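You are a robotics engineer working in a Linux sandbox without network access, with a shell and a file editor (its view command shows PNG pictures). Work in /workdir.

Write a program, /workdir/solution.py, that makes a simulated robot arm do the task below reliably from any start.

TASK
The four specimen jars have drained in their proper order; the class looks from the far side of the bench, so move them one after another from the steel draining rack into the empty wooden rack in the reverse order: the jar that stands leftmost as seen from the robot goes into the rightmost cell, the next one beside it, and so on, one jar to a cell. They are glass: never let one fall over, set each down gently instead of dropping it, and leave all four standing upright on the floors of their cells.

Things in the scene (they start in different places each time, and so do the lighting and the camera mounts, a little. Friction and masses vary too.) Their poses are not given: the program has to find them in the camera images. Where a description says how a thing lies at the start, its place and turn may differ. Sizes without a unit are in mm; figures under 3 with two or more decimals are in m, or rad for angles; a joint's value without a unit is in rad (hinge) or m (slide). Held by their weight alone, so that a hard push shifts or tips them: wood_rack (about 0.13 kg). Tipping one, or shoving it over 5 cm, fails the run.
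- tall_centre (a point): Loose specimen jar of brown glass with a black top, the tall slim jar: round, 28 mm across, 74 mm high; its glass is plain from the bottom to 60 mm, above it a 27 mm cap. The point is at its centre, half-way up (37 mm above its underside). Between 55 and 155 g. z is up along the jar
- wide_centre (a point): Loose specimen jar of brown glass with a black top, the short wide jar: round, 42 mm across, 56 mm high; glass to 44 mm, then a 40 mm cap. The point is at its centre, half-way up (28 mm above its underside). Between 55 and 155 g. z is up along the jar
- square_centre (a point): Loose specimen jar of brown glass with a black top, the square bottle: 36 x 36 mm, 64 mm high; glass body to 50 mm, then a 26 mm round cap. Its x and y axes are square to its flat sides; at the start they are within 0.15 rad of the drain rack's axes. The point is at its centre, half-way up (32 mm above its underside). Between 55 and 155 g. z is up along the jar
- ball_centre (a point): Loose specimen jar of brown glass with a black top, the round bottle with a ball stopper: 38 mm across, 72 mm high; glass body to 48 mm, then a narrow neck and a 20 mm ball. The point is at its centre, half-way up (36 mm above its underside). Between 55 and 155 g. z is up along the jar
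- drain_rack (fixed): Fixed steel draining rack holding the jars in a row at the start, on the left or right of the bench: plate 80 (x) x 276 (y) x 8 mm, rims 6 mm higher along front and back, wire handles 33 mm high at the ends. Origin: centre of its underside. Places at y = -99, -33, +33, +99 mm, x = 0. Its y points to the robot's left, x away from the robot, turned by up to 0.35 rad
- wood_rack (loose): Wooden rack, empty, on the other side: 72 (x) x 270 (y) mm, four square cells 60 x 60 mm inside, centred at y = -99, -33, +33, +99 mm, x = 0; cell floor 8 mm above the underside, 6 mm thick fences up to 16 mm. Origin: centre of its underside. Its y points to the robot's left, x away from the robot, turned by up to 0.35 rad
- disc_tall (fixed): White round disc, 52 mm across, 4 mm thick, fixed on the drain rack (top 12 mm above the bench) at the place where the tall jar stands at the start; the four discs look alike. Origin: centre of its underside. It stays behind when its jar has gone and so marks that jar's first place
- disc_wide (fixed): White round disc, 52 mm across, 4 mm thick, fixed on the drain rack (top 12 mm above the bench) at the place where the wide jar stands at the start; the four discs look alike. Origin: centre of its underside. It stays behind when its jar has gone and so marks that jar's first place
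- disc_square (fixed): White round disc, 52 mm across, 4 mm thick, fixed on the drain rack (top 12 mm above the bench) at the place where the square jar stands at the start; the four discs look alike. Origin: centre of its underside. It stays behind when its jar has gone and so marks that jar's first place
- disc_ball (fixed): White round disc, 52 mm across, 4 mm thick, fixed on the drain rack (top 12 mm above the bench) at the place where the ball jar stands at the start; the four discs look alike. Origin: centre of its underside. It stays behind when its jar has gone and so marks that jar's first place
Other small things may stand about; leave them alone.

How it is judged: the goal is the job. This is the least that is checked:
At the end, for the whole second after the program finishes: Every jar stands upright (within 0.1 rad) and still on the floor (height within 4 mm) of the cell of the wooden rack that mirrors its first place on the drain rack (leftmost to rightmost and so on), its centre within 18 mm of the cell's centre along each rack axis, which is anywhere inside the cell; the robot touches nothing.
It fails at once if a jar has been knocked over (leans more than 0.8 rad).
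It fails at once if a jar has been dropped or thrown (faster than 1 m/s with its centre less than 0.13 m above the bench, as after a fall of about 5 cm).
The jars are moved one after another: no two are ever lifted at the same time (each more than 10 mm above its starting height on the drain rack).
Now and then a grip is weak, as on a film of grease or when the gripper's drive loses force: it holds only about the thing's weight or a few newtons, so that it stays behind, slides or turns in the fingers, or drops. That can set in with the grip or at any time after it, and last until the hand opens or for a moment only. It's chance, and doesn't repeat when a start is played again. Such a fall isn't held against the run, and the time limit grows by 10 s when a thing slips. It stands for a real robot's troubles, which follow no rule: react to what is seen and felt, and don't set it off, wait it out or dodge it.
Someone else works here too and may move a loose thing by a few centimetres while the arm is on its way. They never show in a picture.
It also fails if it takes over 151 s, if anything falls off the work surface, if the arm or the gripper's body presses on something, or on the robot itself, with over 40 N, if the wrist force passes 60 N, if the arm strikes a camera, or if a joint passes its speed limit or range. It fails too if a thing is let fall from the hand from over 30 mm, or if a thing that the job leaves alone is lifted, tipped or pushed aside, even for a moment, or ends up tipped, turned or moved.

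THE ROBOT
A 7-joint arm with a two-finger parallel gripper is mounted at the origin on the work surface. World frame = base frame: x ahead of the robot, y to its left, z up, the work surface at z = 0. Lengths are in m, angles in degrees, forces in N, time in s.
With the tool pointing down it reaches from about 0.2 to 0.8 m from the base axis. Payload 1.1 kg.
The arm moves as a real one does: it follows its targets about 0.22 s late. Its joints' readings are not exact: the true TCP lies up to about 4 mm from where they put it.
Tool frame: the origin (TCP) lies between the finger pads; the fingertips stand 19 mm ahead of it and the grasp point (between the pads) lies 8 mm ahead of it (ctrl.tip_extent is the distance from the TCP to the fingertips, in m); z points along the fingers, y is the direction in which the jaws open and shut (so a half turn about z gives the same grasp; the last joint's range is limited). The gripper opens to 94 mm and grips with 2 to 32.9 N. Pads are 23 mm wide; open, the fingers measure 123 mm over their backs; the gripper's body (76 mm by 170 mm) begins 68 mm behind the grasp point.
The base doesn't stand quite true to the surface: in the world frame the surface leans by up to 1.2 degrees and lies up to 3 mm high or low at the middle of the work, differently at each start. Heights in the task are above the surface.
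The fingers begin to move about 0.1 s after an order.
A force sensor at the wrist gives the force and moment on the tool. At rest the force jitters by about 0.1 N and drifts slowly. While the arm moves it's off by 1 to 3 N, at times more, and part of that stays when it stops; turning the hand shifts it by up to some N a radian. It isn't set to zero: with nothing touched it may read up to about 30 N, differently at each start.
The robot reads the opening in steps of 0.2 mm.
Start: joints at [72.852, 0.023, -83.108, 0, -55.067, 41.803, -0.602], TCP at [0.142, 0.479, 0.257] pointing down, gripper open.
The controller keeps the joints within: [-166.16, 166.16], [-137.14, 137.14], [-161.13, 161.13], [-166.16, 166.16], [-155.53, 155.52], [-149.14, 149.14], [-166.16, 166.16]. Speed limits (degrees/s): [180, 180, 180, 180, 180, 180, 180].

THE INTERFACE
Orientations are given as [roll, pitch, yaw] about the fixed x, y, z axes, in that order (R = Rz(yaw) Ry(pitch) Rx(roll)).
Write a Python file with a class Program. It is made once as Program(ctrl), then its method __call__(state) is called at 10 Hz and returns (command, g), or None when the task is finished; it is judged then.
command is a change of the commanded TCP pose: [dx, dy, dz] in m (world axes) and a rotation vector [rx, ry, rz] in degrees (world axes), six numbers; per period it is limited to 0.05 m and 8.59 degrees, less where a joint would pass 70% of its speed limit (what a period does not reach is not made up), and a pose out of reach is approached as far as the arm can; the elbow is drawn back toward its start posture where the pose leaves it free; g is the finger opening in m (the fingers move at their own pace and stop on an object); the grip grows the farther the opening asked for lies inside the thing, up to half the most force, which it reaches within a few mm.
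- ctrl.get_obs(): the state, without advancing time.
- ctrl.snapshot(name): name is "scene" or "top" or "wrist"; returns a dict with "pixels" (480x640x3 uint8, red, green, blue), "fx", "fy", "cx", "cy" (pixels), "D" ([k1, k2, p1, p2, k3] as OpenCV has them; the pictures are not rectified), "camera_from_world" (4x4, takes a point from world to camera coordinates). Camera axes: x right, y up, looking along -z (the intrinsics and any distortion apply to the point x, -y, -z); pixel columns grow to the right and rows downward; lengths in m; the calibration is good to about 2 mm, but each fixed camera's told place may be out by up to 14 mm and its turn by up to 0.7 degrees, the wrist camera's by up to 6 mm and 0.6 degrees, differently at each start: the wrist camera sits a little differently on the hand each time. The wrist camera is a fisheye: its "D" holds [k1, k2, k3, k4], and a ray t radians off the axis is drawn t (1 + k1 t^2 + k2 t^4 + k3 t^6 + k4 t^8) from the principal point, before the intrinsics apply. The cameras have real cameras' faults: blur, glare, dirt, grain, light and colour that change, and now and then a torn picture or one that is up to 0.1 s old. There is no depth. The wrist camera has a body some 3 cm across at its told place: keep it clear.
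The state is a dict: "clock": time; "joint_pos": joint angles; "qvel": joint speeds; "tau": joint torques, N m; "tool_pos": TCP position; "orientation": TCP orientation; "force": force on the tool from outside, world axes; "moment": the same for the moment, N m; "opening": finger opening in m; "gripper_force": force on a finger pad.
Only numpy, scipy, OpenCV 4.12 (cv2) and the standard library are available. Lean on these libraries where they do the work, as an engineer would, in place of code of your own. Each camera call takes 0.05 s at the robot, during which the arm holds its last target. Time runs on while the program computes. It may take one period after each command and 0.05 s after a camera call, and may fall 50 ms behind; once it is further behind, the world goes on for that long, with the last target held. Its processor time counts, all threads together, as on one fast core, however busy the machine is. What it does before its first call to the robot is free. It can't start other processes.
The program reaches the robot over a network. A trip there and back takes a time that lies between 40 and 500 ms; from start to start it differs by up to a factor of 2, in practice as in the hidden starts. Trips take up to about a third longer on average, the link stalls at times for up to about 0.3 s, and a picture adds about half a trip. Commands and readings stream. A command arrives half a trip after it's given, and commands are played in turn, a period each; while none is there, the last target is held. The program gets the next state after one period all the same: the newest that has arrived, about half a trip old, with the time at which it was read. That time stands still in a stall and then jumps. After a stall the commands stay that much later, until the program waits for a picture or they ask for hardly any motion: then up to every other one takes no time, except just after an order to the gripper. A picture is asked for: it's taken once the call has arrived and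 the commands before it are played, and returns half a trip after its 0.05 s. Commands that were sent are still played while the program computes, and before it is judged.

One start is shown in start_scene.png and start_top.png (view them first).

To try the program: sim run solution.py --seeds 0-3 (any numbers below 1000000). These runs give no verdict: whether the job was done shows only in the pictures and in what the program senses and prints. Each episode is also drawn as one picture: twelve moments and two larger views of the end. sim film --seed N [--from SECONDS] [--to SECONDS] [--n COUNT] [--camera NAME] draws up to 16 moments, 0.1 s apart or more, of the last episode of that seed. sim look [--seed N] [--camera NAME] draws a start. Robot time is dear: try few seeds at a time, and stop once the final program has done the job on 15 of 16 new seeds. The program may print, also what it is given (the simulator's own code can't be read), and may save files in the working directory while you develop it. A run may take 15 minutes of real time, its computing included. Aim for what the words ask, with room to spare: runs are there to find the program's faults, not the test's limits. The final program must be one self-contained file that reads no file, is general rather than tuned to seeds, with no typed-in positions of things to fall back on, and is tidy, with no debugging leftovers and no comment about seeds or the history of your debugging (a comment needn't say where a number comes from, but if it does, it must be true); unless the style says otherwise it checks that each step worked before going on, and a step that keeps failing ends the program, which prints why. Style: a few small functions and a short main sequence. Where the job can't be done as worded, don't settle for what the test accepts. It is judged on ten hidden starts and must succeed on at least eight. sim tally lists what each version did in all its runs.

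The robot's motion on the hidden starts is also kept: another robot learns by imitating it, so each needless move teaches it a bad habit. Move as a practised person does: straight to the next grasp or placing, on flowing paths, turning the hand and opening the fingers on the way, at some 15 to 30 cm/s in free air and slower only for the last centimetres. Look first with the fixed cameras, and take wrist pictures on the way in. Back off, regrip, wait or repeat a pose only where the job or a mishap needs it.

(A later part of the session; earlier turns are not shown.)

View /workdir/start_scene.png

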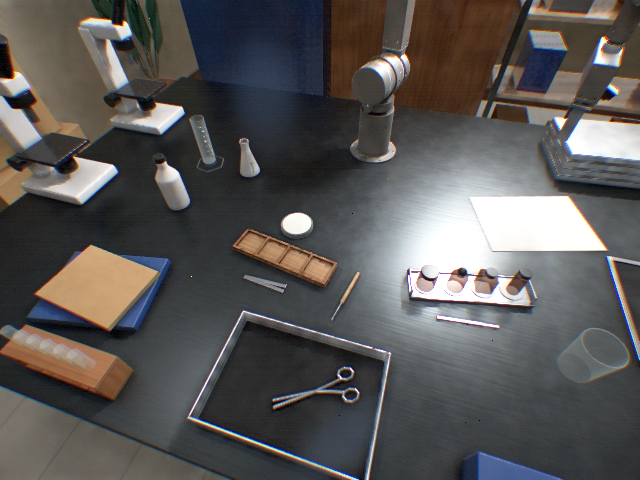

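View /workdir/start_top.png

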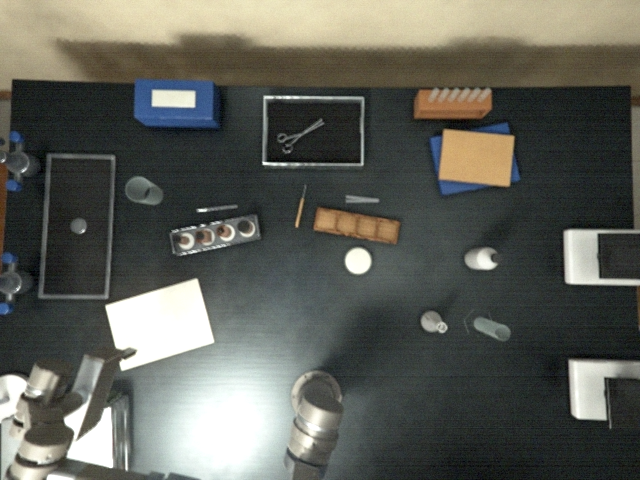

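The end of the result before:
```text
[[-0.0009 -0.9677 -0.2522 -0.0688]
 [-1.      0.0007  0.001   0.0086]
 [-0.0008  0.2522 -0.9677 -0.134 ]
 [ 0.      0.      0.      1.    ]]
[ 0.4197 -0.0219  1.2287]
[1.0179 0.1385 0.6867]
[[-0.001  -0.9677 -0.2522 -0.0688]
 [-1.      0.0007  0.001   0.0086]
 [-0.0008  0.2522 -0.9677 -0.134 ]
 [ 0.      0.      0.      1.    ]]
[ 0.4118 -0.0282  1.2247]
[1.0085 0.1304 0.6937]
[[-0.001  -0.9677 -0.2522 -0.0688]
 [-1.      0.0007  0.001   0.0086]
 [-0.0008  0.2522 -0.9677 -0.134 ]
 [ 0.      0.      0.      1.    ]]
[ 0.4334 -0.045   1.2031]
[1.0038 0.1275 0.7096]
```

```bash
cd /workdir; cat > dev/base.py <<'E'
import numpy as np, cv2
from scipy.spatial.transform import Rotation as Rot
def project(shot, pts, cfw=None):
    T = shot['camera_from_world'] if cfw is None else cfw
    T=np.asarray(T)
    p=(pts@T[:3,:3].T+T[:3,3])*[1,-1,-1]
    D=np.asarray(shot['D'])
    r=np.hypot(p[...,0],p[...,1])+1e-12
    if len(D)==4:
        t=np.arctan2(r,p[...,2]); t2=t*t
        s=t*(1+t2*(D[0]+t2*(D[1]+t2*(D[2]+t2*D[3]))))/r
    else:
        t2=(r/p[...,2])**2
        s=(1+t2*(D[0]+t2*(D[1]+t2*D[4])))/p[...,2]
    return np.stack([shot['cx']+shot['fx']*s*p[...,0], shot['cy']+shot['fy']*s*p[...,1]],-1)
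def plan_view(shot,x0,x1,y0,y1,z,res):
    X,Y=np.meshgrid(np.arange(x0,x1,res),np.arange(y0,y1,res),indexing='ij')
    uv=project(shot,np.stack([X,Y,X*0+z],-1)).astype(np.float32)
    return cv2.remap(shot['pixels'],uv[...,0],uv[...,1],cv2.INTER_CUBIC)
E
cat > dev/pv.py <<'E'
import sys;sys.path.insert(0,'dev')
from base import *
import pickle,glob
ds=[pickle.load(open(f,'rb')) for f in sorted(glob.glob('data/s*.pkl'))]
rows=[np.hstack([plan_view(d[c],.3,.66,-.5,.5,.012,.002) for c in ('top','scene')]) for d in ds]
cv2.imwrite('pics/pv.png',np.hstack([np.vstack(rows[:8]),np.vstack(rows[8:])])[:,:,::-1])
a=[cv2.resize(d['wrist']['pixels'][200:],None,fx=1.5,fy=1.5,interpolation=cv2.INTER_CUBIC) for d in ds[8:]]
cv2.imwrite('pics/w.png',np.hstack([np.vstack(a[:4]),np.vstack(a[4:])])[:,:,::-1])
E
python3 dev/pv.py
```

View /workdir/pics/pv.png

View /workdir/pics/w.png

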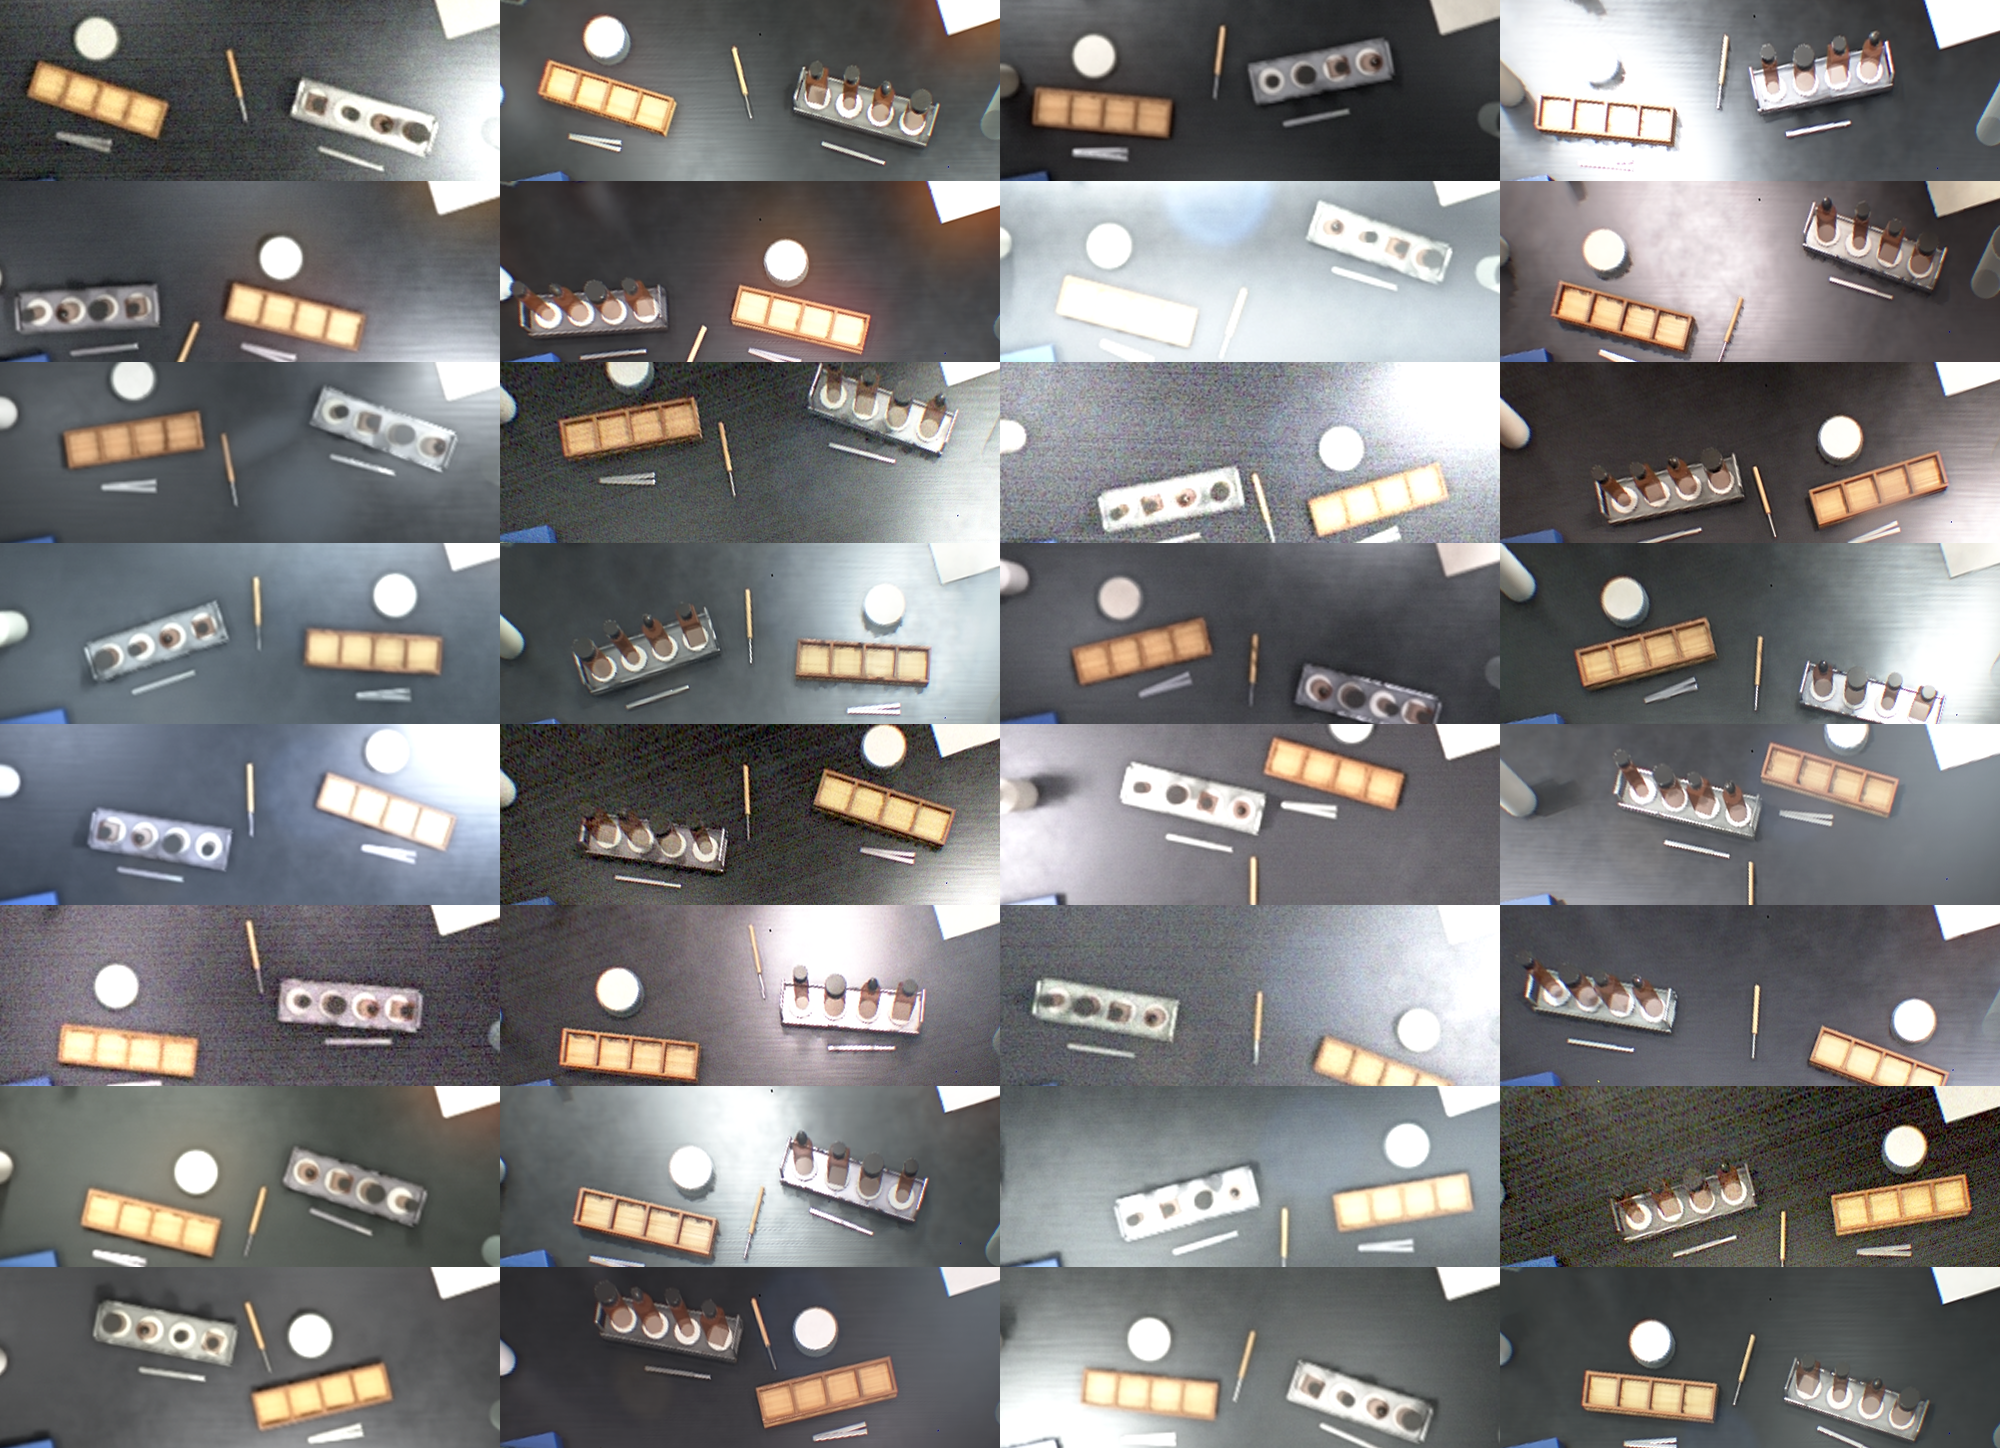

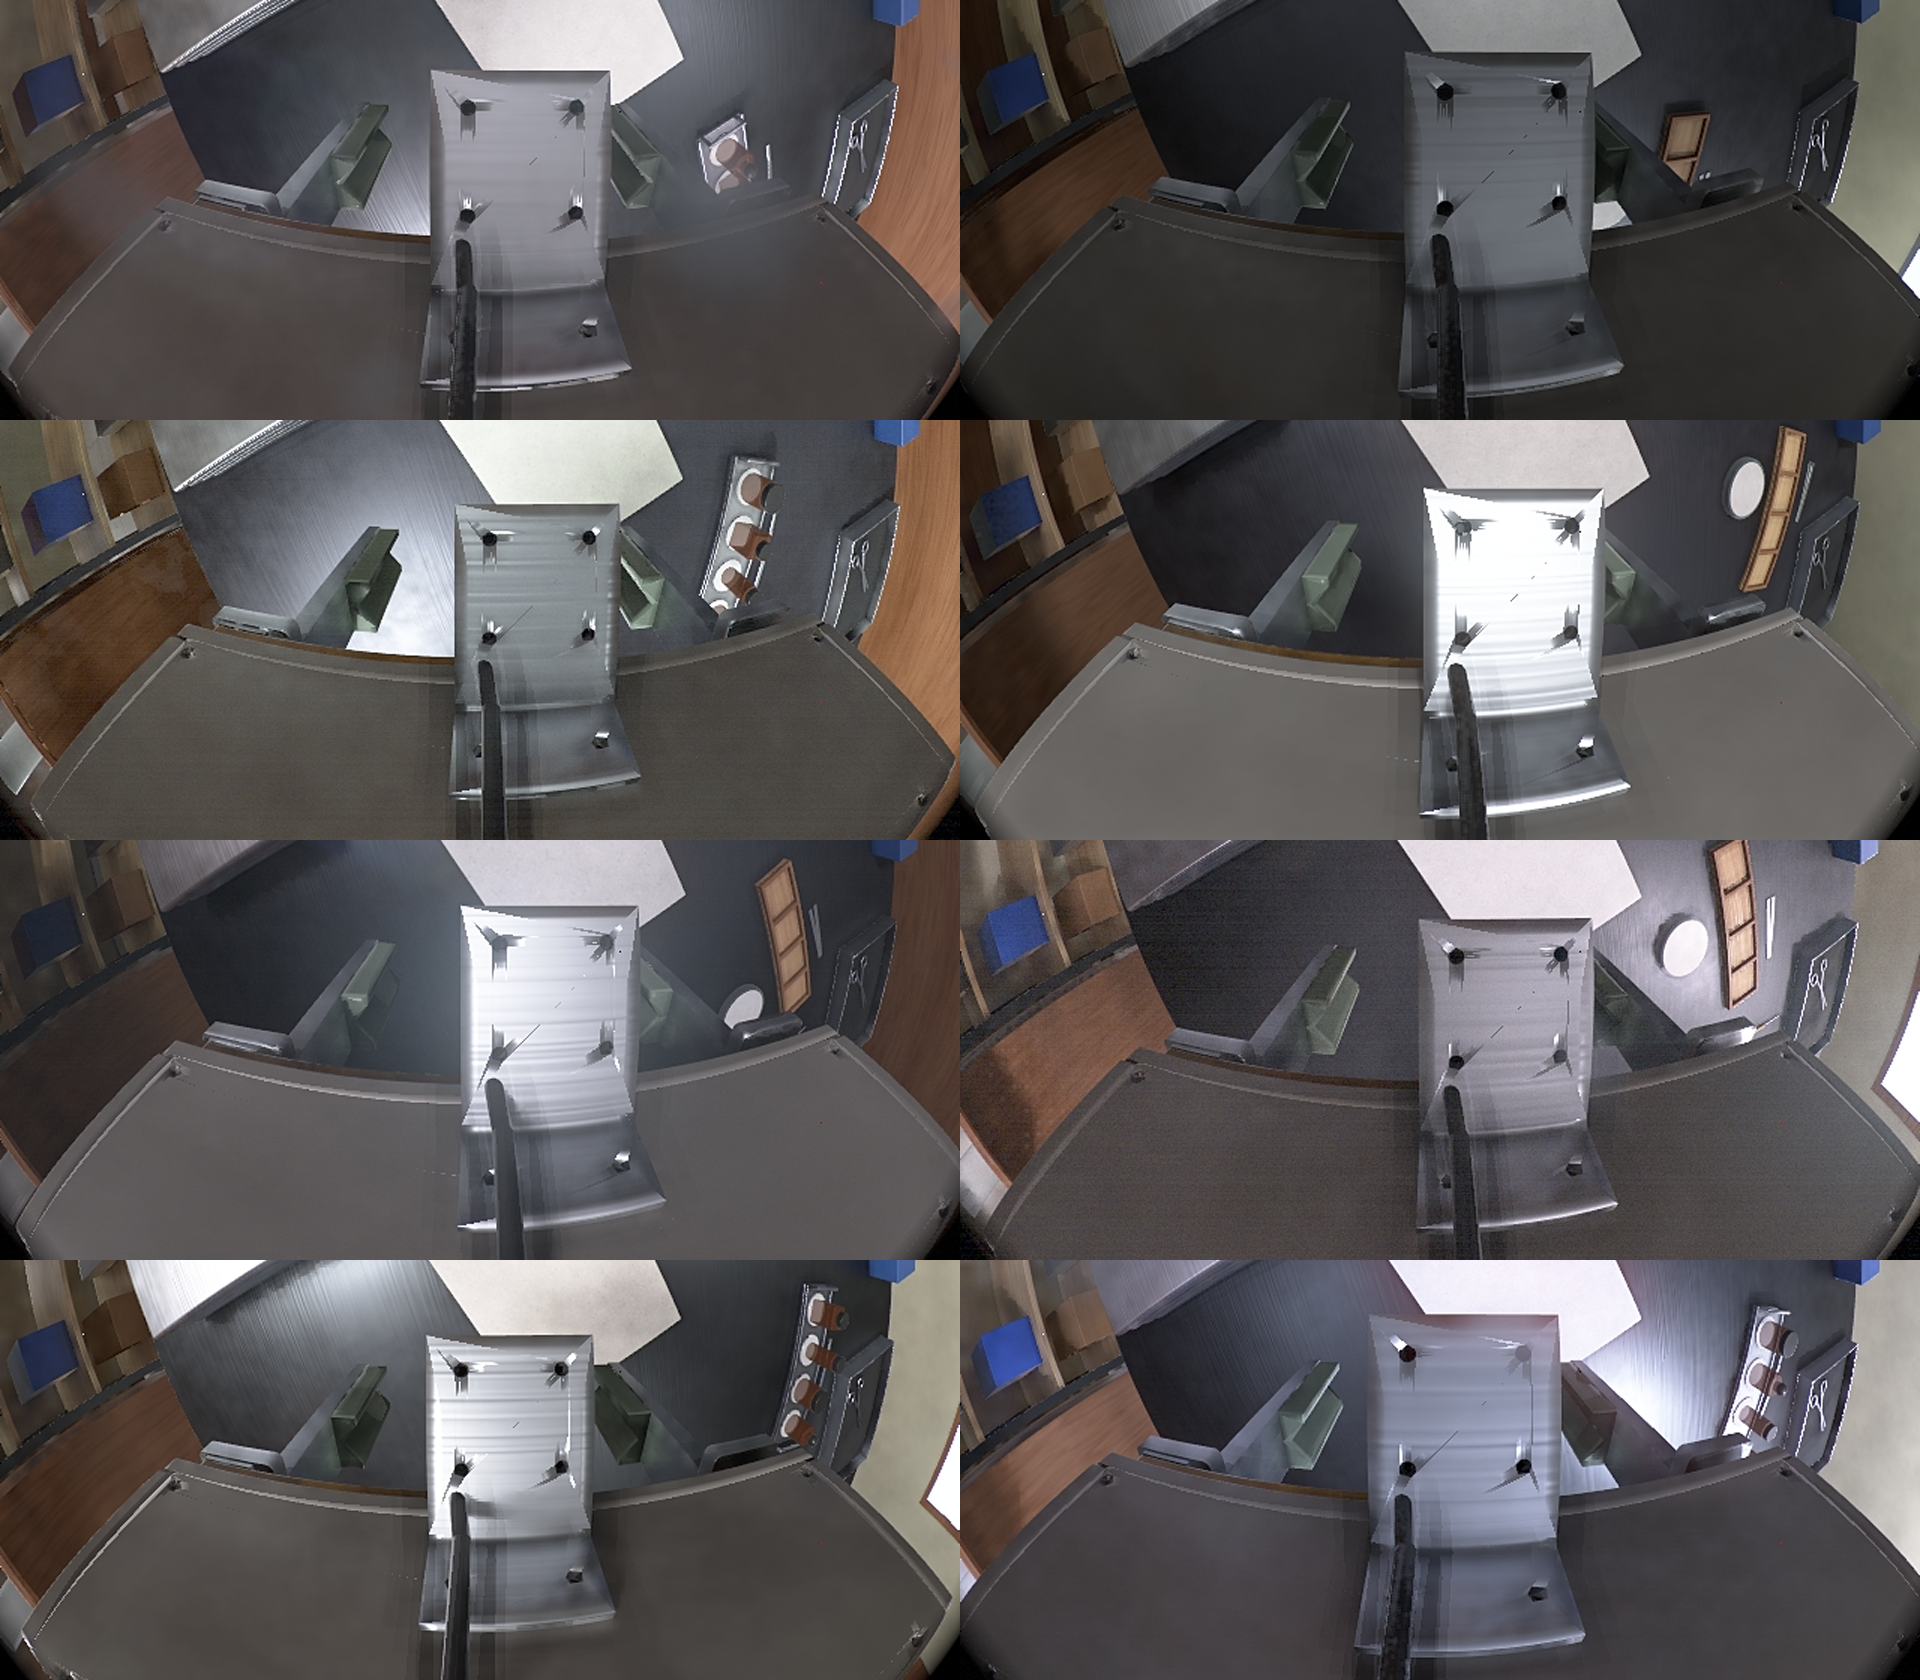

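```bash
cd /workdir; cat > dev/coarse.py <<'E'
from base import *
PLACES=np.array([.099,.033,-.033,-.099])
RES=.004; X0,X1,Y0,Y1=.2,.8,-.6,.6
YAWS=np.arange(-.42,.43,.06)
def rot2(a): return np.array([[np.cos(a),-np.sin(a)],[np.sin(a),np.cos(a)]])
def rect(hx,hy,cy=0,step=.004):
    P=[];N=[]
    for s in (1,-1):
        for y in np.arange(-hy+step,hy-step/2,step): P.append((s*hx,cy+y));N.append((s,0))
        for x in np.arange(-hx+step,hx-step/2,step): P.append((x,cy+s*hy));N.append((0,s))
    return np.array(P),np.array(N,float)
def circ(r,cy,n=32):
    a=np.arange(n)*2*np.pi/n; N=np.c_[np.cos(a),np.sin(a)]
    return N*r+[0,cy],N
def cat(l): return np.vstack([a for a,b in l]),np.vstack([b for a,b in l])
def grads(ch,floor):
    ch=cv2.GaussianBlur(ch,(0,0),.8)
    g=np.dstack([cv2.Sobel(ch,-1,0,1),cv2.Sobel(ch,-1,1,0)])/8
    m=np.linalg.norm(g,axis=2,keepdims=True)
    return g/(m+floor*np.median(m)+.5)
def dbl(g):
    m=np.linalg.norm(g,axis=-1)+1e-9
    return np.stack([(g[...,0]**2-g[...,1]**2)/m,2*g[...,0]*g[...,1]/m],-1)
def scores(field,P,N,f):
    out=[]
    for a in YAWS:
        t=np.zeros((41,81,2),np.float32)
        ij=np.rint(P@rot2(a).T/RES).astype(int)+[20,40]
        np.add.at(t,(ij[:,0],ij[:,1]),f(N@rot2(a).T)/len(P))
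        out.append(sum(cv2.filter2D(field[...,k].astype(np.float32),-1,t[...,k],borderType=cv2.BORDER_CONSTANT) for k in (0,1)))
    return np.array(out)
def search(shot):
    v=cv2.resize(plan_view(shot,X0,X1,Y0,Y1,.012,RES/2).astype(np.float32),None,fx=.5,fy=.5,interpolation=cv2.INTER_AREA)
    lum=grads(v.mean(2),2); org=grads(v[...,0]-v[...,2],2)
    w=scores(org,*rect(.036,.135),lambda n:-n)
    d=scores(lum,*cat([circ(.026,y) for y in PLACES]),lambda n:-n)+scores(dbl(lum),*rect(.04,.138),dbl)
    return w,d
def peak(s):
    k,i,j=np.unravel_index(s.argmax(),s.shape)
    return np.array([X0+i*RES+RES/4,Y0+j*RES+RES/4,YAWS[k]]),s.max()
def blank(s,p,rx,ry):
    s=s.copy(); X=X0+np.arange(s.shape[1])*RES; Y=Y0+np.arange(s.shape[2])*RES
    s[:,(abs(X-p[0])<rx)[:,None]&(abs(Y-p[1])<ry)]=-1; return s
if __name__=='__main__':
    import pickle,glob,time
    np.set_printoptions(precision=3,suppress=True)
    for f in sorted(glob.glob('data/s*.pkl')):
        d=pickle.load(open(f,'rb'))
        for c in ('top','scene'):
            t=time.time(); w,dr=search(d[c]); pw,sw=peak(w); dr=blank(dr,pw,.08,.2); pd,sd=peak(dr)
            print(f[5:9],c[:3],pw,'%.2f/%.2f'%(sw,blank(w,pw,.05,.15).max()),pd,'%.2f/%.2f/%.2f'%(sd,blank(dr,pd,.05,.15).max(),blank(dr,pd,.02,.02).max()),'%.2f'%(time.time()-t))
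E
python3 dev/coarse.py
```

```text
Traceback (most recent call last):
  File "/workdir/dev/coarse.py", line 50, in <module>
    t=time.time(); w,dr=search(d[c]); pw,sw=peak(w); dr=blank(dr,pw,.08,.2); pd,sd=peak(dr)
                        ~~~~~~^^^^^^
  File "/workdir/dev/coarse.py", line 35, in search
    w=scores(org,*rect(.036,.135),lambda n:-n)
  File "/workdir/dev/coarse.py", line 29, in scores
    np.add.at(t,(ij[:,0],ij[:,1]),f(N@rot2(a).T)/len(P))
    ~~~~~~~~~^^^^^^^^^^^^^^^^^^^^^^^^^^^^^^^^^^^^^^^^^^^
IndexError: index 41 is out of bounds for axis 0 with size 41
```

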